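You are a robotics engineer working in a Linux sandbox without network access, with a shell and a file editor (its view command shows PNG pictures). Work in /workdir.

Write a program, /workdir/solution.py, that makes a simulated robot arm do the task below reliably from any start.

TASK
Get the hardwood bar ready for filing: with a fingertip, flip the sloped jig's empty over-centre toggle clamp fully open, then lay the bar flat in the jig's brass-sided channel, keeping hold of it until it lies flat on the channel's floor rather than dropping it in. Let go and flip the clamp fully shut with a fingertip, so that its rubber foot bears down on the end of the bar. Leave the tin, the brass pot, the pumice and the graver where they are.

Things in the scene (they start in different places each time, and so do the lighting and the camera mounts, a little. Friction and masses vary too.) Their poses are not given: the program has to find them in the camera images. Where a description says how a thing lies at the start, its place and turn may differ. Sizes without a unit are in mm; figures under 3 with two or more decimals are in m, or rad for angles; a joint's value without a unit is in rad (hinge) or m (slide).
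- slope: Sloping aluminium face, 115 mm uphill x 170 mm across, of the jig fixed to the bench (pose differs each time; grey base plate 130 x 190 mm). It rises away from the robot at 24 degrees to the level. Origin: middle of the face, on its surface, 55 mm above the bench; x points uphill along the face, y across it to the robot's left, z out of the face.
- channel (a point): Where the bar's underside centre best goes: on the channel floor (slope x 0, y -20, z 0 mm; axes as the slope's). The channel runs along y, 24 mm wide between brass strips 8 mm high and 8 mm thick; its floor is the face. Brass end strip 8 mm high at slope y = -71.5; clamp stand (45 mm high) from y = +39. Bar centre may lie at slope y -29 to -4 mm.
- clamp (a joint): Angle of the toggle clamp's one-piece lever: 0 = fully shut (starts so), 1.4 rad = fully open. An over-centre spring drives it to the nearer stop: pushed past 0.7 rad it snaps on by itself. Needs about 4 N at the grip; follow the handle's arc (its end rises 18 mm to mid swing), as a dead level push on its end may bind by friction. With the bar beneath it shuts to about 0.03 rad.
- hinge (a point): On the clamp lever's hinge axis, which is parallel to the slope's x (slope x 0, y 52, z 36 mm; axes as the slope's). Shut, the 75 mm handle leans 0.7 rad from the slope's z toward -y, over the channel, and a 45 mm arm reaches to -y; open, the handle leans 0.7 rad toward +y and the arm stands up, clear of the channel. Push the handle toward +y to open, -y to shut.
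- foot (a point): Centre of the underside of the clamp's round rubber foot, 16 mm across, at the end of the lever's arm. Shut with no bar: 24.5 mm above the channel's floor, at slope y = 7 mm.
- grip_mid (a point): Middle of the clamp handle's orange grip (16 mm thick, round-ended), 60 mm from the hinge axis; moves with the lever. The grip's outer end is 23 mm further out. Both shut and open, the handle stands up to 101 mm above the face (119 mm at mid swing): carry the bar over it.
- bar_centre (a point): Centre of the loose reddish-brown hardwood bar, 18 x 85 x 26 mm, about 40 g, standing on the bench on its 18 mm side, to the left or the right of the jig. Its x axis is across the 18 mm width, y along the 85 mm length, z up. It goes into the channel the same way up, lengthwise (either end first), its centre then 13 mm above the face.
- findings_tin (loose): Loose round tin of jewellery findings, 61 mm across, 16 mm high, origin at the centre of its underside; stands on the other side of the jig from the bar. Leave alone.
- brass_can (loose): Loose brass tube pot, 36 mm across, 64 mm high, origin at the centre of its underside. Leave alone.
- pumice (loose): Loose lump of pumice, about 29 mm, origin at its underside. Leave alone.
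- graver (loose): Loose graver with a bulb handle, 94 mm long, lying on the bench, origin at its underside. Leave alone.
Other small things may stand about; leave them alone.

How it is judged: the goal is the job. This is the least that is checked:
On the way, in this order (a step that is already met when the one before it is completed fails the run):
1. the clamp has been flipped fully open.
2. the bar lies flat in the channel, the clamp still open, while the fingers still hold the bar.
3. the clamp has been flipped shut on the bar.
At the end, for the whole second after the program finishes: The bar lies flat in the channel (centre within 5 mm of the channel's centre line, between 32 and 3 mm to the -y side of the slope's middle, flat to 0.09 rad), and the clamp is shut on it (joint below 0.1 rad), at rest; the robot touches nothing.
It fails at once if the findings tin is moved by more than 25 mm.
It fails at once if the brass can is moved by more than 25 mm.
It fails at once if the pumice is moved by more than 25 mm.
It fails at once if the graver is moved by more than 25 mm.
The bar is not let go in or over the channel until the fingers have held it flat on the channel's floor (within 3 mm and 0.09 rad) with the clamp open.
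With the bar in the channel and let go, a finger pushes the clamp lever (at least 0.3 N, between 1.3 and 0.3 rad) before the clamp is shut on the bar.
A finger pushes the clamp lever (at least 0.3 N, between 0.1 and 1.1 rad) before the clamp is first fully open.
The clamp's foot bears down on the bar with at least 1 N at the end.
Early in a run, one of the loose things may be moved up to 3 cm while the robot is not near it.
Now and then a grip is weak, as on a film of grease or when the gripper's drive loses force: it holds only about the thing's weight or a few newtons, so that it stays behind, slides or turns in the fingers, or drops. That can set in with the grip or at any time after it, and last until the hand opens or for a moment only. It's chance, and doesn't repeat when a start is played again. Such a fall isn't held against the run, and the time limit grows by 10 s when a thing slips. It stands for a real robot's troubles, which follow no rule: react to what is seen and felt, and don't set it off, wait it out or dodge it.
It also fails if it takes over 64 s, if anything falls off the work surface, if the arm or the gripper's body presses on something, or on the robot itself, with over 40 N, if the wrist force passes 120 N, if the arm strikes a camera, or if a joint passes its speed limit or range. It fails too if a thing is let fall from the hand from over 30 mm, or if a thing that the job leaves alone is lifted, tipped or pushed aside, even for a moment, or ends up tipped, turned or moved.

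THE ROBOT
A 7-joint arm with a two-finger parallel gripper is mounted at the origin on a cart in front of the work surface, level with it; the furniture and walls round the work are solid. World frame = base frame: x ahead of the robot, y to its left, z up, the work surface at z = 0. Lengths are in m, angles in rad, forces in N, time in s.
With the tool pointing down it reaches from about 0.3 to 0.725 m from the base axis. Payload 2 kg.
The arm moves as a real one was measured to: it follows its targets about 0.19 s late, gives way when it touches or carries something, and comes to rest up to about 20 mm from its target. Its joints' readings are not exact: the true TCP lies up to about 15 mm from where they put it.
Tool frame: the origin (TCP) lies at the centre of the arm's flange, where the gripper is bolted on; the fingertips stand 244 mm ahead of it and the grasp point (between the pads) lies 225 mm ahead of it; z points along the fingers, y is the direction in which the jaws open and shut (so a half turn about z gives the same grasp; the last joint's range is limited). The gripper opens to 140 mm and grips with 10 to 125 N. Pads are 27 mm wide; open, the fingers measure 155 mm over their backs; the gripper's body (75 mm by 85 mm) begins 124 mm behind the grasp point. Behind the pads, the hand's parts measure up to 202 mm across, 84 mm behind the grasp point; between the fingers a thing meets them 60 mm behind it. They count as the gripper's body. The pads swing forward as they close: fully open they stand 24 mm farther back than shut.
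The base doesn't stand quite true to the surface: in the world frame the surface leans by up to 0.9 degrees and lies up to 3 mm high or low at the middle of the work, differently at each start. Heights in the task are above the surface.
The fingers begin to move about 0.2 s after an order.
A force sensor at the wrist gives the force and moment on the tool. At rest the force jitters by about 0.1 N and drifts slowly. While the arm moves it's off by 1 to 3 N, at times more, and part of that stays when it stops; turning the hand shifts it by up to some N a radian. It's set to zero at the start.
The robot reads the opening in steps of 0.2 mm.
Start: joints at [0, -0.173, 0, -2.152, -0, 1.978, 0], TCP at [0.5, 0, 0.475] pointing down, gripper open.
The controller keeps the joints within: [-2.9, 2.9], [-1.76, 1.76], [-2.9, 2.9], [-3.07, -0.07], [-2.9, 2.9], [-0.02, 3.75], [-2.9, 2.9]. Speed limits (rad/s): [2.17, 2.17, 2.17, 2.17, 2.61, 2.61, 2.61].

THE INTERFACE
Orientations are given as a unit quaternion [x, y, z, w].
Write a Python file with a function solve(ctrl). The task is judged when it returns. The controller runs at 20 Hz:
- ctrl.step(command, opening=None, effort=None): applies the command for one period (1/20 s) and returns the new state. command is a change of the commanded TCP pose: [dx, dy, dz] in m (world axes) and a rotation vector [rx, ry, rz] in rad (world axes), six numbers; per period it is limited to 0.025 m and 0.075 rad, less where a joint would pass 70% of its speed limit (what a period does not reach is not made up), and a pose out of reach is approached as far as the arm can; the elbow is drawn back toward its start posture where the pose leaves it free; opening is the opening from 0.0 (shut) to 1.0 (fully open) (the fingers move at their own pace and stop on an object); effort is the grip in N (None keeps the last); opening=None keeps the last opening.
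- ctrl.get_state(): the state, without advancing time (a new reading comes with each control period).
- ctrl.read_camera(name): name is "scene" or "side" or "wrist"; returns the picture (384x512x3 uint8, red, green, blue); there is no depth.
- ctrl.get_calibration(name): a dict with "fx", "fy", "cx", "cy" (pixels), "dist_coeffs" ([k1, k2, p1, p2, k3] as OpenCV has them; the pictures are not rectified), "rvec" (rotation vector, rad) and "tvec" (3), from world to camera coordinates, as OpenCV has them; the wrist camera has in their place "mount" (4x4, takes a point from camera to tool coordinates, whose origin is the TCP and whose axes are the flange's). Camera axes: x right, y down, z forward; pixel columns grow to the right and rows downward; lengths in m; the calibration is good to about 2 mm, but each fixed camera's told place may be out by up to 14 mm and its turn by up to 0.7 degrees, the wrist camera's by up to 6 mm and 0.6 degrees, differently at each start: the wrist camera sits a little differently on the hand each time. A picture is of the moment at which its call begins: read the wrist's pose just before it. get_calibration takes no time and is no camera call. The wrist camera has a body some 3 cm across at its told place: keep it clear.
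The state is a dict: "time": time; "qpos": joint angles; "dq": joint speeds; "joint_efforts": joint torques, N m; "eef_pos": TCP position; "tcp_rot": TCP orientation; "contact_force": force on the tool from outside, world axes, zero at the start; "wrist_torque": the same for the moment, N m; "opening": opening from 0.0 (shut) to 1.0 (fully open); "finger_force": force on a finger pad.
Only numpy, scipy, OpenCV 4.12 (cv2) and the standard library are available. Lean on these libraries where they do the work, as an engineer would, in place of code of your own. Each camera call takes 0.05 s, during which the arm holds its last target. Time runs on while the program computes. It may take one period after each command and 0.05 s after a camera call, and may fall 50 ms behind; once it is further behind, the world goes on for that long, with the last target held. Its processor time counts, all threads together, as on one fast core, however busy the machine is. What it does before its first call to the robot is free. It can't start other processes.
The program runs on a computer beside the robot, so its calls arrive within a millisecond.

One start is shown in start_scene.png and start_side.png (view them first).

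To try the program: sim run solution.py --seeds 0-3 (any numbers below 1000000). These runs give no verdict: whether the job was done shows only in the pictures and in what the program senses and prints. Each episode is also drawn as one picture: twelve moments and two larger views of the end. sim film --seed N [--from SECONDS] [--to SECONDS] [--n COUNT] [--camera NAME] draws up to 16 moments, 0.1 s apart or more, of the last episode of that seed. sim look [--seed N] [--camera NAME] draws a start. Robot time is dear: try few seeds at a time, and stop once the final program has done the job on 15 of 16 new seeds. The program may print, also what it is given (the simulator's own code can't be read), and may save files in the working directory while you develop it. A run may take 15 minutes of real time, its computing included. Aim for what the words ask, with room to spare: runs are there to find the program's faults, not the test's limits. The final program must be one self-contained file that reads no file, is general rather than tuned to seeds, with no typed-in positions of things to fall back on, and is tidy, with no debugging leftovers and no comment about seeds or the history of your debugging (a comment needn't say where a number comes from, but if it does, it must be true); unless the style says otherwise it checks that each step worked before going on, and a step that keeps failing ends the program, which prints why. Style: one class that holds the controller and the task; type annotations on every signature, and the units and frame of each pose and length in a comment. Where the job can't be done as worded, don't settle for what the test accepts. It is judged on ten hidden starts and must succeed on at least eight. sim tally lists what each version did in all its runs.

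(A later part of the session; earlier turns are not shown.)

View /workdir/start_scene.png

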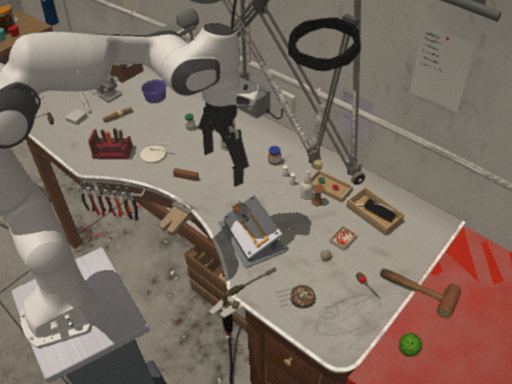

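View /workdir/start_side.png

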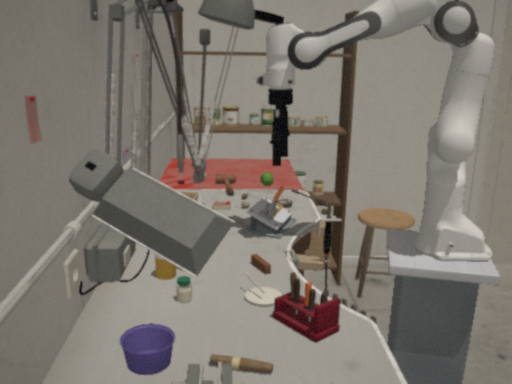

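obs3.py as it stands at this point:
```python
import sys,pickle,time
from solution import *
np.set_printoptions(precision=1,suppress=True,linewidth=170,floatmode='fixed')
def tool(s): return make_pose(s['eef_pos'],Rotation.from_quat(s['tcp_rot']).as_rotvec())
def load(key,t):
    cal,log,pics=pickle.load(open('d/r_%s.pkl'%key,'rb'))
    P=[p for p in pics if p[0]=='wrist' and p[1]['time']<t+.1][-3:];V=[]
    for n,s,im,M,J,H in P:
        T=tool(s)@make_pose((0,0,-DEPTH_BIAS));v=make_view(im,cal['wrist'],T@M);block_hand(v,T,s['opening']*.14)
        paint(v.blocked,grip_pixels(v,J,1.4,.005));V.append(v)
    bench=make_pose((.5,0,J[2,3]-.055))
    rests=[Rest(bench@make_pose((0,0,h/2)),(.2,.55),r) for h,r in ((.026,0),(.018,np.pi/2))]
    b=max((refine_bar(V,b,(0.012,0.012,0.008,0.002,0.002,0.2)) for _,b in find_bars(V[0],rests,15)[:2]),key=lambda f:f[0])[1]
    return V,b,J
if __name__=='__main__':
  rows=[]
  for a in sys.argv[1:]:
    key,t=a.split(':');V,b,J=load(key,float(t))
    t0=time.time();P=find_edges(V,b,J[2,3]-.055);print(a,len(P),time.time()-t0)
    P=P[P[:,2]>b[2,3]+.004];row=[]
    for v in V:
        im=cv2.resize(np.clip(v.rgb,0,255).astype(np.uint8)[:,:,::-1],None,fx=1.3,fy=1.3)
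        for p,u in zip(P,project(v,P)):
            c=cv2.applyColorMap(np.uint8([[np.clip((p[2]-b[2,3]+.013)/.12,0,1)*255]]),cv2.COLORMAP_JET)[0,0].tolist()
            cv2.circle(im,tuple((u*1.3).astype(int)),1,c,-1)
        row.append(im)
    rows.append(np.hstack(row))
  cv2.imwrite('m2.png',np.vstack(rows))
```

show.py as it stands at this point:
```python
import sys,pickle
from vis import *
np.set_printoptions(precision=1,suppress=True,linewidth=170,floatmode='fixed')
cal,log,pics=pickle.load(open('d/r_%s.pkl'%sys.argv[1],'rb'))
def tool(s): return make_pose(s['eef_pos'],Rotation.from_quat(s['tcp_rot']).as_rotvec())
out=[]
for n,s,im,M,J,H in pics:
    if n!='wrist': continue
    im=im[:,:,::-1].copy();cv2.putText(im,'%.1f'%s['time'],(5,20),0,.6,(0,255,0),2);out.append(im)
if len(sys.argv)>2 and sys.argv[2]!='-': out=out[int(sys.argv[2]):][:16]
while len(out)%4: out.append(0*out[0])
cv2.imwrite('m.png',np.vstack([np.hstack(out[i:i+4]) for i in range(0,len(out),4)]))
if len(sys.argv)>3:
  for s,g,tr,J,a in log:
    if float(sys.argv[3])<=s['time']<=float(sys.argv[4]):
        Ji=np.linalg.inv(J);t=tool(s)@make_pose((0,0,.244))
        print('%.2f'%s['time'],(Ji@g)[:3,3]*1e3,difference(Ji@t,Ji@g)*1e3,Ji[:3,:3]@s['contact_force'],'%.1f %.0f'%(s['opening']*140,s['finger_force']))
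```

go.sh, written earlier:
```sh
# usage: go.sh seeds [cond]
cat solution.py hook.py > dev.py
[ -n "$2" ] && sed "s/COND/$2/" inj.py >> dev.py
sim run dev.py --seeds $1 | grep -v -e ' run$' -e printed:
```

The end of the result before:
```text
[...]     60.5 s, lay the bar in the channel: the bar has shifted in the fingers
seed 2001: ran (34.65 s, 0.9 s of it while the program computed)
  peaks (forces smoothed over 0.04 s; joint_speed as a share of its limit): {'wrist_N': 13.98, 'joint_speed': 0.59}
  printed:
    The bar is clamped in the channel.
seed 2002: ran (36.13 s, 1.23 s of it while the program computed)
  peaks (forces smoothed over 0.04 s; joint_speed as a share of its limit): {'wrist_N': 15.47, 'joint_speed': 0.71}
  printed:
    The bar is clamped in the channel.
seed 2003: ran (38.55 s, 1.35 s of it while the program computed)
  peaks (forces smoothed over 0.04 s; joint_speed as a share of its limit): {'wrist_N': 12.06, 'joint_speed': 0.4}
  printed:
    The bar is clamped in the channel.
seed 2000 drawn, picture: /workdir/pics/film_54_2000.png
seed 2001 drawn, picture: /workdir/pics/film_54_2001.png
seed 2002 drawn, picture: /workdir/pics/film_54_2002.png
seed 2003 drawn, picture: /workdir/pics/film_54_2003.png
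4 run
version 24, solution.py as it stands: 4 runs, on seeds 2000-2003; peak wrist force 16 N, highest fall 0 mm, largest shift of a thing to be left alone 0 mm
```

```bash
cd /workdir && cat solution.py hook.py > dev.py; cat >> dev.py <<'EOF'
_at=BarClamper.attempt
BarClamper.attempt=lambda s,n,f,t:_at(s,n,f,1)
EOF
sim run dev.py --seeds 2000 | grep -v -e ' run$' -e printed:; k=$(ls -t d/l_* | head -1 | tr -dc 0-9); echo $k; cat d/l_$k.txt; cat > off6.py <<'EOF'
from obs3 import *
out=[]
for a in sys.argv[1:]:
    key,t=a.split(':');cal,log,pics=pickle.load(open('d/r_%s.pkl'%key,'rb'))
    P=[p for p in pics if p[0]=='wrist']
    n,s,im,M,J,H=P[int(t)] if t[0]=='-' else min(P,key=lambda p:abs(p[1]['time']-float(t)))
    T=tool(s)@make_pose((0,0,-DEPTH_BIAS));v=make_view(im,cal['wrist'],T@M);block_hand(v,T,s['opening']*.14);paint(v.blocked,grip_pixels(v,J,1.4,.005))
    bar=tool(s)@TIP@H;score,seen=refine_bar([v],bar,(0.001,0.005,0.004,0.1,0.005,0.01));print(a,score)
    c=lambda x:cv2.resize(x[130:330,170:290],None,fx=4,fy=4,interpolation=cv2.INTER_NEAREST)
    x=c(np.clip(v.rgb,0,255).astype(np.uint8)[:,:,::-1]).copy();w=c(np.dstack([v.blocked*120,woodiness(v)*255,woodiness(v)*255]).astype(np.uint8))
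    for b,col in ((bar,(0,255,0)),(seen,(255,0,255))):
        for y in (x,w): cv2.polylines(y,[cv2.convexHull(((project(v,transform(b,box_corners(BAR_SIZE)))-[169.5,129.5])*4).astype(np.int32))],True,col,1)
    out+=[x,w]
cv2.imwrite('m.png',np.hstack(out))
EOF
python3 off6.py $k:-2 $k:-1
```

View /workdir/m.png

```text
seed 2000: ran (19.39 s, 0.44 s of it while the program computed)
  peaks (forces smoothed over 0.04 s; joint_speed as a share of its limit): {'wrist_N': 10.35, 'joint_speed': 0.69}
    18.0 s, lay the bar in the channel: the bar has shifted in the fingers
    Giving up: could not lay the bar in the channel.
    saved 4263 ['6.7 lever 1.45', '10.0 plan cost 0.0 crowd 0.0 n=627 legs 3 tip in bar [-0.0 -0.0  1.5] tilt 0 twist 0.1']
seed 2000 drawn, picture: /workdir/pics/film_55_2000.png
4263
1.1 jig 0.009 [ -0.5   1.2  14.1 -16.9   0.6  -5.0]
1.1 > flip_clamp
6.7 jig 0.003 [ 0.1  0.4 -0.1 -1.4  0.5 -1.0]
6.7 lever 1.45
6.7 > find_bar
10.0 bar 0.74 [575.4 292.8  20.3] [ 0.8  7.2 -5.2 -0.1  0.3 11.0]
10.0 bar 0.74 [575.4 292.8  20.3] [ 0.8  7.2 -5.2 -0.1  0.3 11.0]
10.0 bar 0.67 [575.0 292.5  20.3] [-0.1  0.5 -0.0 -0.0  0.0 -0.0]
10.0 bar 0.70 [575.8 292.6  20.3] [-0.4 -0.3 -0.0  0.0  0.0 -0.0]
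10.0 bar 0.85 [575.3 293.5  20.3] [ 0.7 -0.2 -0.0 -0.0 -0.0  0.0]
10.0 > pick_up
10.0 plan cost 0.0 crowd 0.0 n=627 legs 3 tip in bar [-0.0 -0.0  1.5] tilt 0 twist 0.1
12.9 bar 0.88 [575.2 296.5  16.6] [ 3.5 -1.2 -3.7 -0.0  0.2  6.4]
14.2 > close_on
14.7 gap 15.7 41
14.7 bar 0.88 [574.4 294.3  16.6] [-0.7  1.6  0.0  0.3 -0.0 -2.5]
16.5 bar 0.78 [574.7 297.8 194.7] [ 0.5  0.5  5.8  0.7  0.8 -0.7]
18.0 jig 0.003 [-0.1  0.8 -1.0  0.7  0.3  1.7]
18.0 bar 0.94 [535.7 -60.8 196.9] [-0.2 -3.5 -1.5 -8.9 -0.4 -0.9]
4263:-2 0.7806917521854808
4263:-1 0.9359286293592863
```

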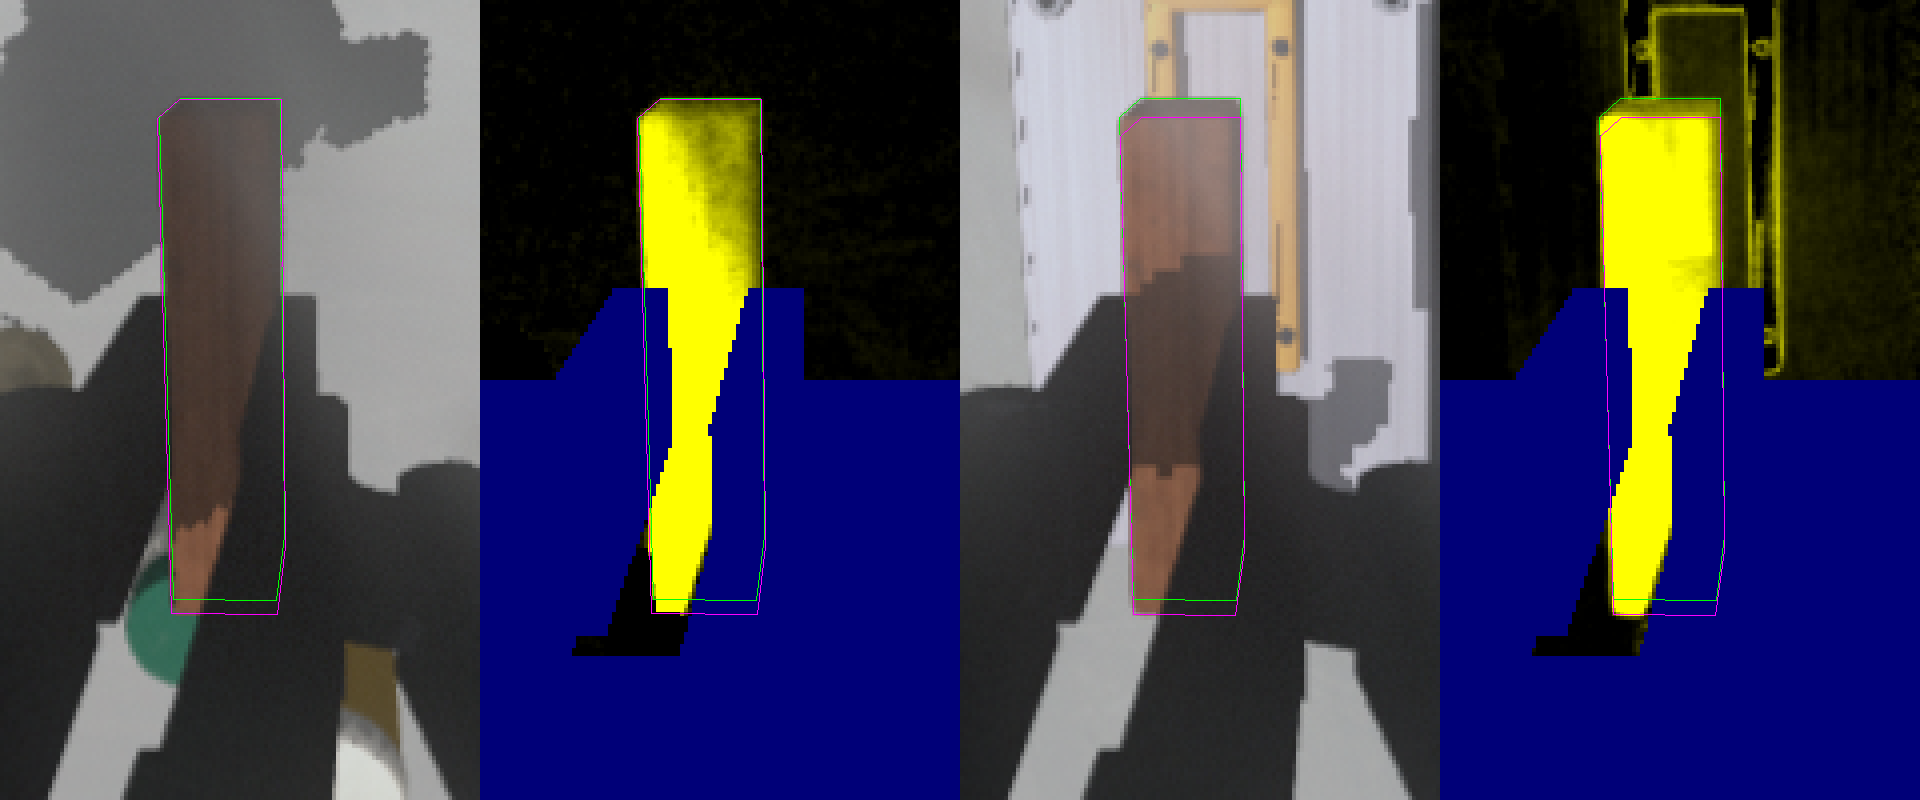

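```bash
cd /workdir && python3 show.py 4263 0; python3 - <<'EOF'
from obs3 import *
np.set_printoptions(precision=2,linewidth=200)
cal,log,pics=pickle.load(open('d/probe.pkl','rb'));c=cal['wrist'];s=pics[0][1];T=tool(s)
ims=np.array([cv2.imread(f'looks/wrist_{i}.png').mean(2) for i in range(220)])
m=cv2.erode((np.percentile(ims,85,axis=0)<30).astype(np.uint8),np.ones((9,9)))>0
lv=np.array([np.percentile(x[m],[5,50,98]) for x in ims]);o=np.argsort(-lv[:,2]);print([(int(i),*lv[i].round()) for i in o[:40:2]],np.median(lv,axis=0))
for key,t in (('4263',16.5),('4263',18.0),('6566',18.8),('6566',20.6),('1424',19.1),('5214',19)):
    cal,log,pics=pickle.load(open('d/r_%s.pkl'%key,'rb'))
    n,s,im,M,J,H=min([p for p in pics if p[0]=='wrist'],key=lambda p:abs(p[1]['time']-t))
    v=make_view(im,cal['wrist'],np.eye(4));print(key,t);print(v.red[150:172,230]);print((v.rgb[...,0]-v.rgb[...,1])[150:172,230].round().astype(int),v.rgb[150:172:3,230,1].astype(int))
EOF
```

View /workdir/m.png

```text
[(119, np.float64(12.0), np.float64(16.0), np.float64(151.0)), (176, np.float64(11.0), np.float64(15.0), np.float64(147.0)), (138, np.float64(13.0), np.float64(18.0), np.float64(146.0)), (181, np.float64(12.0), np.float64(16.0), np.float64(139.0)), (40, np.float64(12.0), np.float64(17.0), np.float64(83.0)), (44, np.float64(12.0), np.float64(17.0), np.float64(75.0)), (159, np.float64(12.0), np.float64(16.0), np.float64(65.0)), (84, np.float64(11.0), np.float64(17.0), np.float64(46.0)), (70, np.float64(13.0), np.float64(25.0), np.float64(42.0)), (122, np.float64(11.0), np.float64(16.0), np.float64(42.0)), (126, np.float64(12.0), np.float64(18.0), np.float64(40.0)), (136, np.float64(11.0), np.float64(16.0), np.float64(39.0)), (108, np.float64(24.0), np.float64(31.0), np.float64(39.0)), (91, np.float64(15.0), np.float64(25.0), np.float64(38.0)), (197, np.float64(12.0), np.float64(18.0), np.float64(38.0)), (203, np.float64(21.0), np.float64(28.0), np.float64(37.0)), (49, np.float64(13.0),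 np.float64(22.0), np.float64(37.0)), (56, np.float64(20.0), np.float64(27.0), np.float64(36.0)), (142, np.float64(11.0), np.float64(19.0), np.float64(35.0)), (151, np.float64(17.0), np.float64(25.0), np.float64(35.0))] [12.00 17.00 25.00]
4263 16.5
[0.01 0.01 0.01 0.00 0.03 0.05 0.06 0.06 0.07 0.09 0.10 0.09 0.10 0.09 0.09 0.09 0.10 0.09 0.09 0.09 0.10 0.10]
[ 1  1  1 -1  3  5  5  5  6  9 10  9 10  9  9  9 10  9  8  9 10 10] [100 101  80  83  84  83  85  82]
4263 18.0
[0.03 0.02 0.02 0.02 0.04 0.07 0.08 0.08 0.10 0.13 0.16 0.17 0.16 0.16 0.16 0.16 0.17 0.17 0.17 0.17 0.17 0.17]
[ 5  5  4  4  7 10 11 11 12 19 25 25 24 23 23 23 24 24 24 25 24 24] [193 193 119 126 129 128 128 125]
6566 18.8
[0.02 0.01 0.01 0.01 0.01 0.00 0.01 0.01 0.01 0.01 0.04 0.15 0.26 0.28 0.29 0.31 0.34 0.37 0.38 0.37 0.37 0.37]
[ 2  2  0  1  1  0  2  2  2  2  2 11 14 15 16 18 23 29 29 28 28 27] [108 110 114 116  37  45  56  55]
6566 20.6
[0.17 0.17 0.17 0.17 0.17 0.17 0.18 0.18 0.18 0.19 0.19 0.23 0.27 0.28 0.28 0.29 0.35 0.38 0.39 0.40 0.40 0.40]
[26 27 27 27 27 27 29 29 30 31 25 15 13 15 16 15 31 40 41 40 40 40] [132 136 138 142  37  49  79  79]
1424 19.1
[-0.00 -0.00  0.01  0.00 -0.00  0.00  0.00  0.01  0.03  0.12  0.22  0.26  0.31  0.33  0.35  0.35  0.37  0.38  0.36  0.36  0.35  0.36]
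[ 0 -1  2  0 -1  1  1  1  2  9 11 12 17 21 26 26 28 28 27 27 25 26] [101  92  99  52  39  59  56  56]
5214 19
[0.03 0.06 0.21 0.33 0.37 0.40 0.42 0.42 0.43 0.43 0.43 0.43 0.42 0.42 0.42 0.43 0.42 0.41 0.41 0.39 0.38 0.37]
[ 4  6 16 20 33 46 53 54 55 54 53 54 53 54 54 56 55 55 48 35 30 29] [181  48  97  94  95  97  89  59]
```

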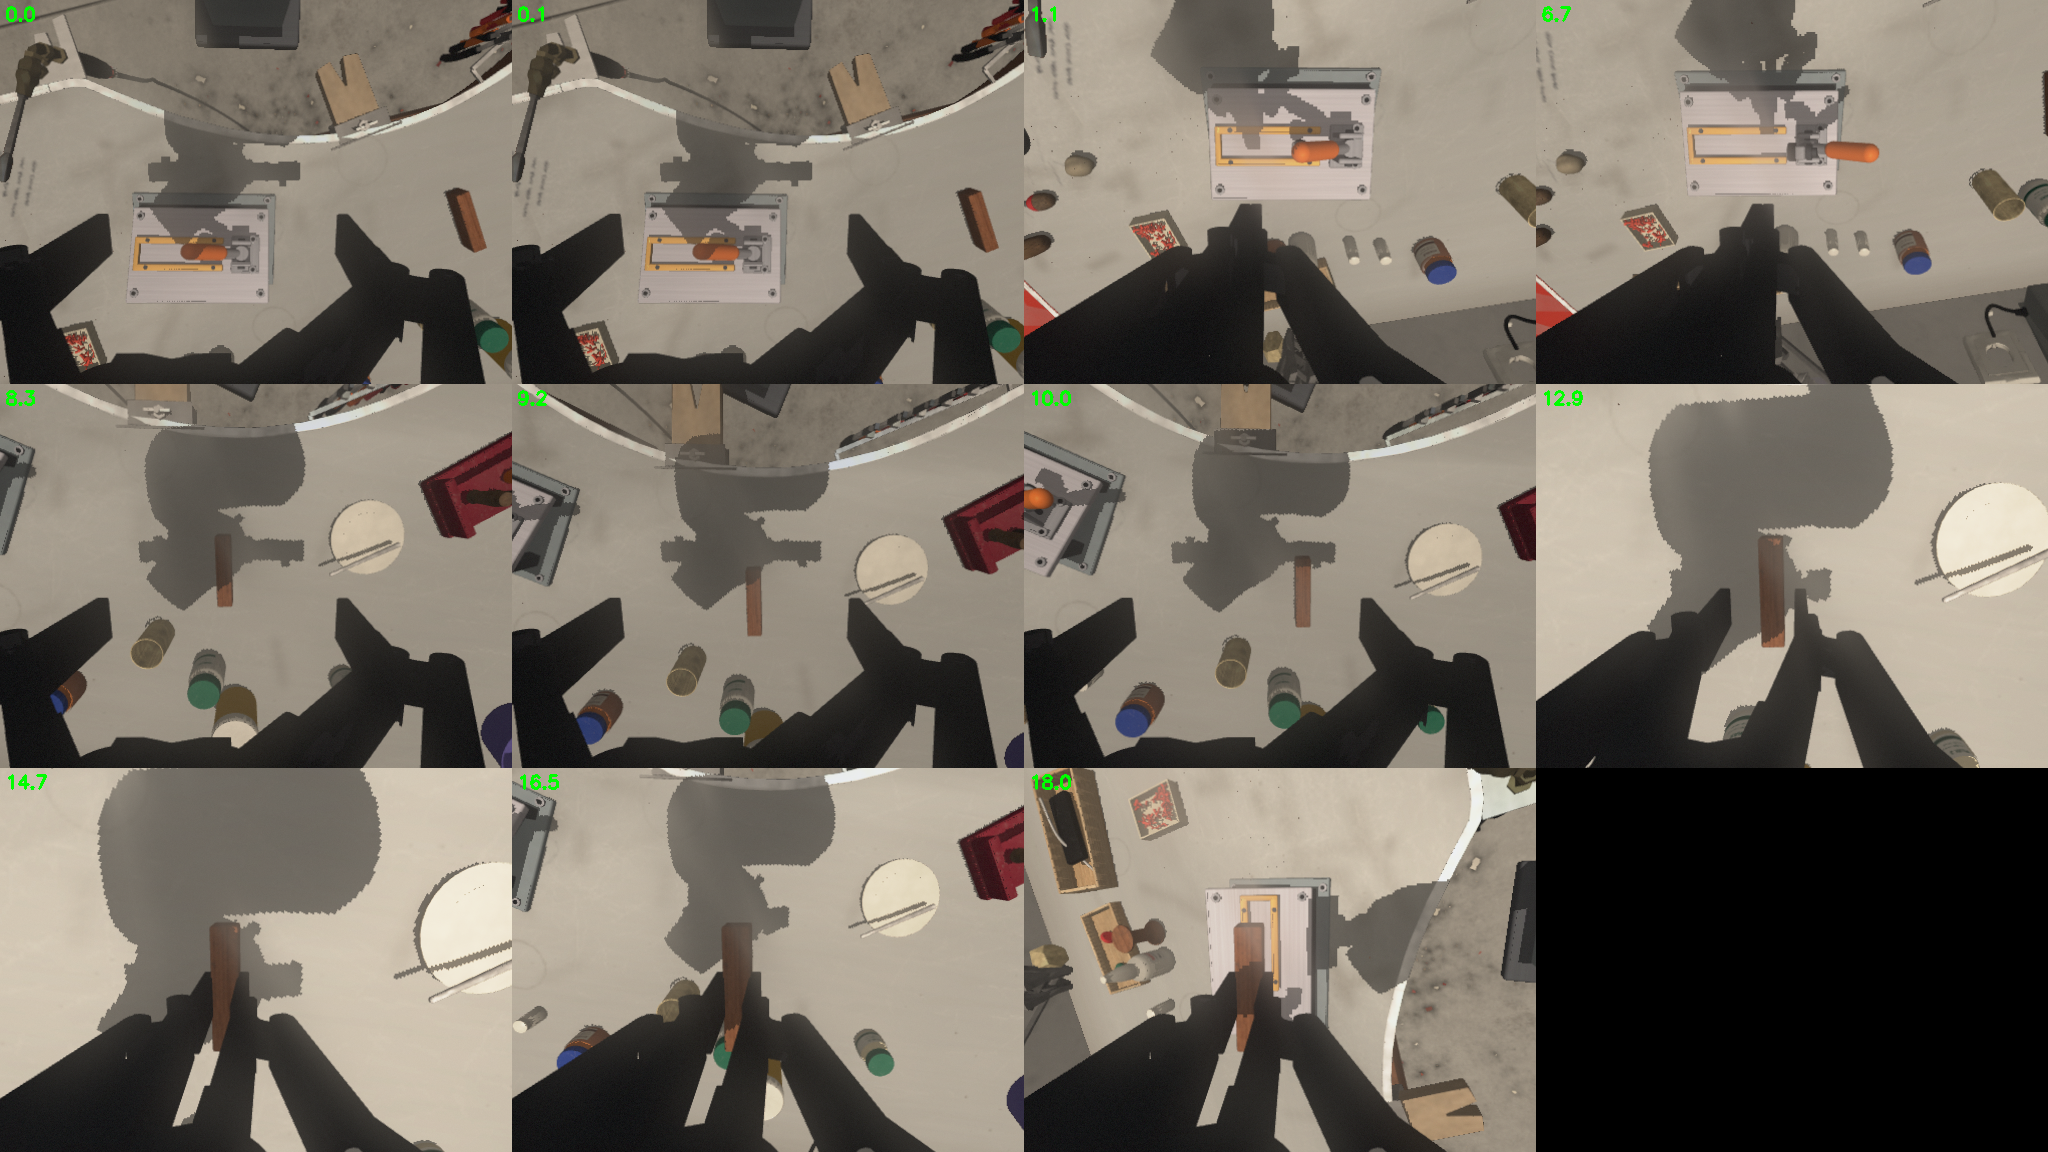

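```bash
cd /workdir; wc -l solution.py; cat solution.py | sed -n 1,480p
```

```bash
cd /workdir; sed -n 480,960p solution.py
```

```bash
cd /workdir; sed -n '960,$p' solution.py
```

```bash
cd /workdir; cat go.sh hook.py off5.py off6.py off2.py obs3.py off3.py; cat p.py | head -30
```

```text
1331 solution.py
"""Open the jig's toggle clamp, lay the hardwood bar in its channel, and shut the clamp on it.

Units are m, rad, N and s; picture coordinates are pixels. A pose is a 4x4 matrix that takes
points from a thing's own frame to the frame named in the comment. Frames:
  world  the robot's base frame, as the joint readings give it
  tool   the flange's frame: z along the fingers, y the way the jaws move
  tip    the tool frame moved forward to the shut fingertips
  slope  the middle of the jig's face: x uphill, y along the channel, z out of the face
  bar    the bar's centre: x across its width, y along its length, z up its height

The wrist camera is first calibrated against the fingers. The jig and the bar are then measured
with it from close by, so that the errors of the joint readings largely cancel.
"""
from collections import deque, namedtuple
from itertools import accumulate, product
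from typing import Any, Callable, Iterator, Optional, Sequence

import cv2
import numpy as np
from scipy.optimize import least_squares
from scipy.spatial import Delaunay, KDTree
from scipy.spatial.transform import Rotation

Array = np.ndarray

# The arm.
PERIOD = 0.05  # s
LAG_PERIODS = 5  # by which the arm trails its target
TRIM_LIMIT = np.array([0.025] * 3 + [0.06] * 3)  # m and rad, world axes
# Modified Denavit-Hartenberg table: a (m), d (m), alpha (quarter turns).
LINKS = ((0, 0.333, 0), (0, 0, -1), (0, 0.316, 1), (0.0825, 0, 1), (-0.0825, 0.384, -1), (0, 0, 1),
         (0.088, 0.107, 1))
# How far (rad) each joint's target must lead it to overcome its friction.
DEAD_BANDS = np.array([0.003, 0.006, 0.0015, 0.0055, 0.016, 0.013, 0.024])
WRIST_BEHIND = 0.18  # m: from the flange back to the top of the wrist
# Lamps hang over the back of the bench, so the higher the wrist is, the less far it may go.
FLANGE_HEIGHTS, FLANGE_REACHES = (0.30, 0.41), (0.68, 0.56)  # m, world z and x, hand upright

# The hand (m, tool frame).
TIP_AHEAD = 0.244
FULL_GAP = 0.140
PAD_WIDTH, PAD_THICKNESS = 0.027, 0.0075
PAD_SIZE = np.array([0.026, 0.0069, 0.065])  # as a pad's outline shows in pictures
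PAD_SETBACK = 0.0243  # of the fully open pads
DEPTH_BIAS = 0.0044  # by which the fingertips meet things sooner than the wrist camera foretells
GRIP_RISE = 0.0015  # of the fingertips above the bar's centre, to keep them off the brass strips
GRIP_FORCE = 40.0  # N

# The jig (m and rad, slope frame unless noted).
SLOPE_TILT = np.radians(24.0)  # to the bench
SLOPE_HEIGHT = 0.055  # of the slope's origin above the bench
STRIP_HEIGHT = 0.008
HINGE = np.array([0.0, 0.052, 0.036])
HANDLE_LENGTH = 0.075  # from the hinge to the centre of the grip's round end
GRIP_RADIUS = 0.008
LEVER_SHUT, LEVER_UPRIGHT, LEVER_OPEN = 0.0, 0.7, 1.4
OVER_HANDLE = 0.145  # a fingertip height at which a carried bar clears the handle
SCREWS = np.array(
    [[x, y, 0.003] for x in (-0.047, 0.047) for y in (-0.076, 0.076)]  # on the face
    + [[x, y, 0.0082] for x in (-0.0163, 0.0163) for y in (-0.0628, 0.0183)]  # on the strips
    + [[-0.0716, y, -0.0175] for y in (-0.0852, 0.0852)])  # on the base plate

# The bar (m).
BAR_SIZE = np.array([0.018, 0.085, 0.026])  # bar frame
BAR_SEAT = np.array([0.0, -0.019, 0.013])  # where its centre goes, slope frame

# Fixed poses and shapes.
TIP = np.array([[1, 0, 0, 0], [0, 1, 0, 0], [0, 0, 1, TIP_AHEAD], [0, 0, 0, 1]])  # tool frame
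# The tip pointing down a thing's z axis, in that thing's frame: jaws along its y, or its x.
JAWS_ALONG_Y = np.diag([1.0, -1.0, -1.0, 1.0])
JAWS_ALONG_X = JAWS_ALONG_Y[:, [1, 0, 2, 3]] * [-1, 1, 1, 1]
SPHERE = np.array([p / np.linalg.norm(p) for p in product((-1, 0, 1), repeat=3) if any(p)])

# A rectified picture. matrix: 3x4, world (m) to pixels; eye: the camera's centre (m, world);
# rgb: white-balanced; red, yellow: log(R/G), log(G/B); blocked: 1 where it is to be ignored.
View = namedtuple("View", "matrix eye rgb red yellow blocked")
# Points (m, a thing's own frame) that were seen at the pixels, measured along the unit normals.
Sighting = namedtuple("Sighting", "view points pixels normals")
# A way the bar may lie. plane: a pose (world) whose xy plane holds its centre; extent: how far
# (m) from the origin, along x and y; roll: its turn (rad) about its length.
Rest = namedtuple("Rest", "plane extent roll")


# ---------------------------------------------------------------- geometry

def make_pose(position: Sequence[float] = (0, 0, 0), turn: Sequence[float] = (0, 0, 0)) -> Array:
    """Pose from a position (m) and a rotation vector (rad), both in the parent frame."""
    pose = np.eye(4)
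    pose[:3, :3] = cv2.Rodrigues(np.asarray(turn, float))[0]
    pose[:3, 3] = position
    return pose


def transform(pose: Array, points: Array) -> Array:
    """Points (m) taken from the pose's own frame to its parent frame."""
    return points @ pose[:3, :3].T + pose[:3, 3]


def difference(pose: Array, origin: Array) -> Array:
    """Shift (m) and rotation vector (rad) from origin to pose, in their parent frame."""
    turn = Rotation.from_matrix(pose[:3, :3] @ origin[:3, :3].T).as_rotvec()
    return np.r_[pose[:3, 3] - origin[:3, 3], turn]


def displaced(pose: Array, change: Array) -> Array:
    """The pose shifted (m) and turned about its own origin (rad), along the parent's axes."""
    result = make_pose(pose[:3, 3] + change[:3], change[3:])
    result[:3, :3] = result[:3, :3] @ pose[:3, :3]
    return result


def raised(pose: Array, rise: float) -> Array:
    """The pose (world) moved straight up by rise (m)."""
    return make_pose((0, 0, rise)) @ pose


def heading(tip: Array) -> Array:
    """A tip pose (world) as position (m), tilt from straight down about x and y, and yaw (rad).

    The yaw is kept within a half turn of the arm's azimuth, as the last joint's range demands.
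    """
    tilt = Rotation.align_vectors([tip[:3, 2]], [[0, 0, -1]])[0]
    level = tilt.as_matrix().T @ tip[:3, :3]
    azimuth = np.arctan2(tip[1, 3], tip[0, 3])
    twist = (np.arctan2(level[1, 0], level[0, 0]) - azimuth + np.pi) % (2 * np.pi) - np.pi
    return np.r_[tip[:3, 3], tilt.as_rotvec()[:2], azimuth + twist]


def from_heading(values: Sequence[float]) -> Array:
    """The tip pose (world) for the six numbers that heading gives."""
    tilted = make_pose(values[:3], (values[3], values[4], 0))
    return tilted @ make_pose(turn=(0, 0, values[5])) @ JAWS_ALONG_Y


def wrist_twist(tip: Array) -> float:
    """Roughly how far (rad) the last joint is from mid range at a tip pose (world)."""
    return abs(heading(tip)[5] - np.arctan2(tip[1, 3], tip[0, 3]))


def lamp_excess(tip: Array) -> float:
    """By how much (rad) the hand at a tip pose (world) leans too far toward the lamps."""
    excess = 0.0
    for behind in (0.0, WRIST_BEHIND):
        back = -(TIP_AHEAD + behind) * tip[:3, 2]
        reach = np.interp(tip[2, 3] + back[2] - behind, FLANGE_HEIGHTS, FLANGE_REACHES)
        allowed = np.arcsin(np.clip((reach - tip[0, 3]) / np.hypot(back[0], back[2]), -1, 1))
        excess = max(excess, np.arctan2(back[0], back[2]) - allowed)
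    return excess


def tucked(tip: Array) -> Array:
    """The tip pose (world), leant about the fingertips as far as needed to clear the lamps."""
    return displaced(tip, np.array([0, 0, 0, 0, -lamp_excess(tip), 0]))


def jacobian(joints: Sequence[float]) -> Array:
    """6x7: the tip's shift (m) and turn (rad), world axes, per rad at the joint angles (rad)."""
    frames = list(accumulate((make_pose((a, 0, 0), (alpha * np.pi / 2, 0, 0))
                              @ make_pose((0, 0, d), (0, 0, angle))
                              for (a, d, alpha), angle in zip(LINKS, joints)), np.matmul))
    axes, origins = np.array(frames)[:, :3, 2], np.array(frames)[:, :3, 3]
    return np.c_[np.cross(axes, (frames[-1] @ TIP)[:3, 3] - origins), axes].T


def box_corners(size: Array) -> Array:
    """Corners (m) of a box centred on its own frame."""
    return np.array(list(product((-0.5, 0.5), repeat=3))) * size


def pad_setback(gap: float) -> float:
    """How far (m) the fingertips stand behind the tip frame with the jaws gap (m) apart."""
    return PAD_SETBACK * (max(gap, 0.0) / FULL_GAP) ** 2.3


def pad_pose(side: int, gap: float) -> Array:
    """Pose (tool frame) of the centre of the pad on the +y or -y side, jaws gap (m) apart."""
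    ahead = TIP_AHEAD - pad_setback(gap) - PAD_SIZE[2] / 2
    return make_pose((0, side * (gap + PAD_THICKNESS) / 2, ahead))


def handle_point(angle: float, radius: float) -> Array:
    """Point (m, slope frame) on the handle's axis, radius (m) out, at a lever angle (rad)."""
    lean = angle - LEVER_UPRIGHT
    return HINGE + radius * np.array([0.0, np.sin(lean), np.cos(lean)])


def levelled(bar: Array) -> Array:
    """The upright, level pose (world) at the place and along the length of the bar's pose."""
    return make_pose(bar[:3, 3], (0, 0, np.arctan2(-bar[0, 1], bar[1, 1])))


def top_up(bar: Array) -> tuple[Array, bool]:
    """The bar's pose (world) rolled until z is its uppermost face; whether it is on its side."""
    rolls = [bar @ make_pose(turn=(0, quarter * np.pi / 2, 0)) for quarter in range(4)]
    best = int(np.argmax([roll[2, 2] for roll in rolls]))
    return rolls[best], best % 2 == 1


# ---------------------------------------------------------------- pictures

def make_view(picture: Array, calibration: dict, camera: Array) -> View:
    """Rectify and white-balance a picture taken by a camera at the given pose (world)."""
    lens = np.array([[calibration["fx"], 0, calibration["cx"]],
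                     [0, calibration["fy"], calibration["cy"]], [0, 0, 1]])
    rgb = cv2.undistort(picture, lens, np.asarray(calibration["dist_coeffs"])).astype(np.float32)
    sample = rgb[::6, ::6].reshape(-1, 3) + 1
    sample = sample[sample[:, 1] >= np.median(sample[:, 1])]
    rgb /= np.median(sample / sample[:, 1:2], axis=0)
    logs = cv2.log(cv2.GaussianBlur(rgb, (0, 0), 0.6) + 6)
    return View(lens @ np.linalg.inv(camera)[:3], camera[:3, 3], rgb, logs[..., 0] - logs[..., 1],
                logs[..., 1] - logs[..., 2], np.zeros(picture.shape[:2], np.float32))


def project(view: View, points: Array) -> Array:
    """Pixels of points (m, world); those behind the camera land far outside the picture."""
    rays = points @ view.matrix[:, :3].T + view.matrix[:, 3]
    return rays[..., :2] / np.maximum(rays[..., 2:], 0.01)


def cast(view: View, pixel: Array, plane: Array) -> Array:
    """Point (m, world) seen at the pixel on the xy plane of a pose (world)."""
    ray = np.linalg.solve(view.matrix[:, :3], np.r_[pixel, 1.0])
    return view.eye + ray * ((plane[:3, 3] - view.eye) @ plane[:3, 2]) / (ray @ plane[:3, 2])


def read(image: Array, pixels: Array, outside: float = 0.0) -> Array:
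    """The image's interpolated values at an (n, m, 2) array of pixels."""
    return cv2.remap(image, pixels.astype(np.float32), None, cv2.INTER_LINEAR,
                     borderMode=cv2.BORDER_CONSTANT, borderValue=outside)


def paint(image: Array, pixels: Array) -> Array:
    """Set the convex hull of the pixels to 1."""
    hull = cv2.convexHull(np.round(pixels * 16).astype(np.int32))
    return cv2.fillConvexPoly(image, hull, 1, shift=4)


def block_hand(view: View, tool: Array, gap: float) -> None:
    """Mark where the fingers hide the scene; tool is a pose (world), gap the opening (m)."""
    for side in (-1, 1):
        pad = tool @ pad_pose(side, gap)
        paint(view.blocked, project(view, transform(pad, box_corners(PAD_SIZE + 0.002))))
        knuckle = transform(pad @ make_pose((0, side * 0.017, -0.036)),
                            box_corners(np.array([0.032, 0.034, 0.028])))
        root = transform(tool @ make_pose((0, side * 0.043, 0.09)),
                         box_corners(np.array([0.04, 0.064, 0.01])))
        paint(view.blocked, project(view, np.r_[knuckle, root]))
    palm = transform(tool @ make_pose((0, 0, 0.085)), box_corners(np.array([0.06, 0.09, 0.02])))
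    paint(view.blocked, project(view, palm))


def outline(view: View, pose: Array, size: Array) -> tuple[Array, Array]:
    """Points (m, box frame) along the outline of a box at a pose (world), and outward normals."""
    corners = box_corners(size)
    pixels = project(view, transform(pose, corners))
    ring = cv2.convexHull(pixels.astype(np.float32), returnPoints=False).ravel()
    points, normals = [], []
    for first, second in zip(ring, np.roll(ring, -1)):
        along = pixels[second] - pixels[first]
        length = np.linalg.norm(along)
        if length > 6:
            shares = np.linspace(2.5 / length, 1 - 2.5 / length, int(np.clip(length / 3, 2, 24)))
            points.append(corners[first] + np.outer(shares, corners[second] - corners[first]))
            normals.append(np.tile([along[1] / length, -along[0] / length], (len(shares), 1)))
    return np.concatenate(points), np.concatenate(normals)


def sight_edges(view: View, image: Array, pose: Array, points: Array, normals: Array,
                reach: float, least_drop: float) -> Sighting:
    """Where the image falls most steeply outward, within reach (pixels) of each outline point.

    The points (m) are in the frame of the thing, whose expected pose (world) is given.
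    """
    steps = np.arange(-reach - 1.25, reach + 1.26, 0.5)
    pixels = project(view, transform(pose, points))
    lines = pixels[:, None] + normals[:, None] * steps[:, None]
    profile = read(image, lines)
    drop = profile[:, :-3] - profile[:, 3:]
    drop[read(view.blocked, lines + 1.5 * normals[:, None], 1.0)[:, 3:] > 0] = -np.inf
    drop[read(view.blocked, lines, 1.0)[:, :-3] > 0] = -np.inf
    best = drop[:, 1:-1].argmax(axis=1) + 1
    before, peak, after = (drop[np.arange(len(best)), best + k] for k in (-1, 0, 1))
    good = (peak > least_drop) & (peak >= np.maximum(before, after)) & np.isfinite(before + after)
    before, peak, after = before[good], peak[good], after[good]
    offset = steps[best[good]] + 0.75 + 0.25 * (after - before) / (2 * peak - before - after + 1e-6)
    return Sighting(view, points[good], pixels[good] + normals[good] * offset[:, None],
                    normals[good])


def misfit(pose: Array, sightings: Sequence[Sighting]) -> Array:
    """How far (pixels) each sighting lies from the thing at a pose (world)."""
    return np.concatenate([
        ((project(s.view, transform(pose, s.points)) - s.pixels) * s.normals).sum(axis=1)
        for s in sightings])


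def fit_pose(prior: Array, spread: Sequence[float], start: Array, sightings: Sequence[Sighting],
             noise: float) -> Array:
    """The pose (world) that best explains the sightings, each good to noise (pixels).

    prior and start are poses (world); spread holds the prior's standard deviations along (m)
    and about (rad) its own axes.
    """
    first = difference(np.linalg.inv(prior) @ start, np.eye(4)) / spread

    def pose_at(step: Array) -> Array:
        """The pose (world) a step from the start, in standard deviations."""
        change = (first + step) * spread
        return prior @ make_pose(change[:3], change[3:])

    def residuals(step: Array) -> Array:
        """The sightings' and the prior's errors, in standard deviations."""
        errors = misfit(pose_at(step), sightings) / noise
        softened = errors / (1 + errors ** 2 / 4) ** 0.35  # so that outliers count for little
        return np.r_[softened, first + step]

    return pose_at(least_squares(residuals, np.zeros(6), ftol=1e-3, max_nfev=20).x)


# ---------------------------------------------------------------- seeing the fingers

def fit_mount(view: View, mount: Array) -> Optional[Array]:
    """The wrist camera's true pose (tool frame), given its told one, from the fully open pads.

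    The view is in the camera's own frame.
    """
    told = np.linalg.inv(mount)  # the tool, camera frame
    grey = view.rgb.mean(axis=2)
    dark = -cv2.log(grey + 15)
    points, normals = [], []
    for side in (-1, 1):
        pad = told @ pad_pose(side, FULL_GAP)
        rim, outward = outline(view, pad, PAD_SIZE)
        near_tip = rim[:, 2] > 0.0
        points.append(transform(pad, rim[near_tip]))
        normals.append(outward[near_tip])
    points, normals = np.concatenate(points), np.concatenate(normals)
    pixels = project(view, points) + np.array(list(product(range(-18, 19), repeat=2)))[:, None]
    contrast = read(dark, pixels - 2.5 * normals) - read(dark, pixels + 2.5 * normals)
    best = np.minimum(contrast, 0.6).sum(axis=1).argmax()
    sighting = Sighting(view, points, pixels[best], normals)
    spread = (0.004,) * 6
    error = fit_pose(np.eye(4), spread, np.eye(4), [sighting], 1.0)
    for image, reach, least_drop in ((dark, 4, 0.1), (dark, 2, 0.1), (-grey, 1.5, 6)):
        sighting = sight_edges(view, image, error, points, normals, reach, least_drop)
        error = fit_pose(np.eye(4), spread, error, [sighting], 0.5)
    agreeing = np.sum(abs(misfit(error, [sighting])) < 0.7)
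    return np.linalg.inv(error @ told) if agreeing > 0.5 * len(points) else None


# ---------------------------------------------------------------- seeing the jig

def strip_scores(view: View, brass: Array, slopes: Sequence[Array], shifts: Array) -> Array:
    """How well the brass U fits (at most 1) for each slope pose and each shift (m), in world."""
    along = np.linspace(-0.068, 0.024, 10)
    on = list(product((-0.016, 0.016), along)) + [(x, -0.075) for x in np.linspace(-0.01, 0.01, 6)]
    off = (list(product((-0.03, 0, 0.03), along[1::2]))
           + list(product((-0.016, 0, 0.016), (-0.085, 0.036))))
    points = np.c_[np.array(on + off), np.full(len(on + off), STRIP_HEIGHT)]  # m, slope frame
    weights = np.r_[np.full(len(on), 1 / len(on)), np.full(len(off), -1 / len(off))]
    return np.array([read(brass, project(view, transform(slope, points) + shifts[:, None]))
                     @ weights for slope in slopes])


def find_jig(view: View) -> Optional[Array]:
    """Rough pose (world) of the slope, from its brass U."""
    brass = np.clip((view.yellow - np.maximum(view.red, 0)) / 0.15, 0, 1)
    _, _, stats, centres = cv2.connectedComponentsWithStats((brass > 0.6).astype(np.uint8))
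    brass = cv2.GaussianBlur(brass, (0, 0), 1.0)
    slopes = [make_pose((0, 0, SLOPE_HEIGHT), (0, 0, yaw)) @ make_pose(turn=(0, -SLOPE_TILT, 0))
              for yaw in np.radians(np.arange(-36, 37, 4))]
    grid = np.mgrid[-0.024:0.025:0.004, -0.02:0.07:0.004, 0:1].reshape(3, -1).T  # m, world axes
    best_score, best = 0.56, None
    for blob in np.argsort(-stats[1:, cv2.CC_STAT_AREA])[:8] + 1:
        spot = cast(view, centres[blob], make_pose((0, 0, SLOPE_HEIGHT + STRIP_HEIGHT)))
        if stats[blob, cv2.CC_STAT_AREA] > 30 and 0.3 < np.hypot(*spot[:2]) < 0.8:
            shifts = grid + [spot[0], spot[1], 0]
            scores = strip_scores(view, brass, slopes, shifts)
            turn, shift = np.unravel_index(scores.argmax(), scores.shape)
            if scores.max() > best_score:
                best_score, best = scores.max(), make_pose(shifts[shift]) @ slopes[turn]
    return best


def dark_dots(view: View, distance: float) -> Array:
    """How much each pixel looks like the centre of a screw's dark socket, distance (m) away."""
    sigma = np.clip(0.56 / distance, 1.3, 2.4)  # pixels
    smooth = cv2.GaussianBlur(cv2.log(view.rgb[..., 0] + 20), (0, 0), sigma) * sigma ** 2
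    xx, yy, xy = (cv2.Sobel(smooth.astype(np.float32), cv2.CV_32F, *order)
                  for order in ((2, 0), (0, 2), (1, 1)))
    least_curvature = (xx + yy) / 2 - np.hypot((xx - yy) / 2, xy)  # small on edges and lines
    return np.maximum(least_curvature, 0) * (1 - view.blocked)


def sight_screws(view: View, dots: Array, slope: Array, reach: int) -> Sighting:
    """The screws that show within reach (pixels) of their places for a slope pose (world)."""
    points, pixels = [], []
    for screw, centre in zip(SCREWS, np.round(project(view, transform(slope, SCREWS)))):
        if read(view.blocked, centre[None, None], 1.0) > 0:
            continue
        patch = cv2.getRectSubPix(dots, (2 * reach + 3,) * 2, tuple(centre))
        _, strength, _, (column, row) = cv2.minMaxLoc(patch[1:-1, 1:-1])
        peak = patch[row:row + 3, column:column + 3]
        if strength > 0.1 and strength >= peak.max():
            mass = cv2.moments(np.maximum(peak - 0.3 * strength, 0))
            points.append(screw)
            pixels.append(centre + [column, row] - reach - 1
                          + np.array([mass["m10"], mass["m01"]]) / mass["m00"])
    return Sighting(view, np.repeat(np.reshape(points, (-1, 3)), 2, axis=0),
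                    np.repeat(np.reshape(pixels, (-1, 2)), 2, axis=0),
                    np.tile(np.eye(2), (len(points), 1)))


def refine_jig(view: View, slope: Array, slack: float, least_screws: int) -> Optional[Array]:
    """Pose (world) of the slope from its screws, given one that is good to about slack (m)."""
    ray = slope[:3, 3] - view.eye
    dots = dark_dots(view, np.linalg.norm(ray))
    hits = cv2.dilate(np.minimum(dots / 0.3, 1), np.ones((3, 3)))
    across = np.linspace(-slack, slack, 2 * int(slack / 0.0015) + 1)
    shifts = np.array(list(product(across, across, np.linspace(-1.5, 1.5, 5) * slack)))
    shifts = shifts @ np.array([slope[:3, 0], slope[:3, 1], ray / np.linalg.norm(ray)])
    slopes = [slope @ make_pose(turn=(0, 0, yaw)) for yaw in np.linspace(-6, 6, 7) * slack]
    scores = np.array([read(hits, project(view, transform(s, SCREWS) + shifts[:, None])).sum(axis=1)
                       for s in slopes])
    turn, shift = np.unravel_index(scores.argmax(), scores.shape)
    seen = make_pose(shifts[shift]) @ slopes[turn]
    for reach in (4, 2):
        sighting = sight_screws(view, dots, seen, reach)
        seen = fit_pose(slope, np.array([1, 1, 1, 1.5, 1.5, 5]) * slack, seen, [sighting], 0.3)
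    agreeing = np.sum(np.hypot(*misfit(seen, [sighting]).reshape(-1, 2).T) < 1.0)
    return seen if agreeing >= least_screws else None


def grip_pixels(view: View, slope: Array, angle: float, margin: float) -> Array:
    """Pixels round the grip grown by margin (m), for a slope pose (world) and its angle (rad)."""
    ends = transform(slope, np.array([handle_point(angle, r) for r in (0.044, HANDLE_LENGTH)]))
    return project(view, (ends[:, None] + (GRIP_RADIUS + margin) * SPHERE).reshape(-1, 3))


def lever_angle(view: View, slope: Array) -> Optional[float]:
    """The clamp's angle (rad) from its orange grip, given the slope's pose (world)."""
    orange = (np.clip((view.red - 0.12) / 0.12, 0, 1) - 0.5) * (1 - view.blocked)
    angles = np.arange(LEVER_SHUT - 0.1, LEVER_OPEN + 0.11, 0.025)
    scores = [np.vdot(paint(np.zeros_like(orange), grip_pixels(view, slope, angle, 0.0)), orange)
              for angle in angles]
    return float(angles[np.argmax(scores)]) if max(scores) > 40 else None


# ---------------------------------------------------------------- seeing the bar

def woodiness(view: View) -> Array:
    """0 to 1: how much each pixel looks like the reddish-brown hardwood."""
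    tint = np.minimum(view.red / 0.16, (view.red - 0.6 * view.yellow) / 0.08)
    return np.clip(tint, 0, 1) * (1 - view.blocked)


def wood_mask(view: View) -> Array:
    """1 where the picture shows hardwood, with specks removed."""
    return cv2.medianBlur((woodiness(view) > 0.6).astype(np.uint8), 3)


def overlap(view: View, mask: Array, bar: Array) -> float:
    """Intersection over union of the visible bar at a pose (world) and the mask around it."""
    shape = paint(np.zeros_like(mask), project(view, transform(bar, box_corners(BAR_SIZE))))
    x, y, width, height = cv2.boundingRect(shape)
    window = np.s_[max(y - 20, 0):y + height + 20, max(x - 20, 0):x + width + 20]
    shape, mask = shape[window] * (view.blocked[window] == 0), mask[window]
    return np.count_nonzero(shape & mask) / max(np.count_nonzero(shape | mask), 1)


def find_bars(view: View, rests: Sequence[Rest], bridge: int = 1) -> list[tuple[float, Array]]:
    """Rough poses (world) of whatever looks like the bar, with their overlaps, the best first.

    Pieces less than bridge (pixels) apart count as one, as when a rod crosses in front of it.
    """
    focal_length = np.linalg.norm(np.cross(view.matrix[0, :3], view.matrix[2, :3]))  # pixels
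    mask = cv2.morphologyEx(wood_mask(view), cv2.MORPH_CLOSE, np.ones((bridge, bridge)))
    _, labels, stats, centres = cv2.connectedComponentsWithStats(mask)
    found = []
    for label, rest in product(np.flatnonzero(stats[1:, cv2.CC_STAT_AREA] > 40) + 1, rests):
```

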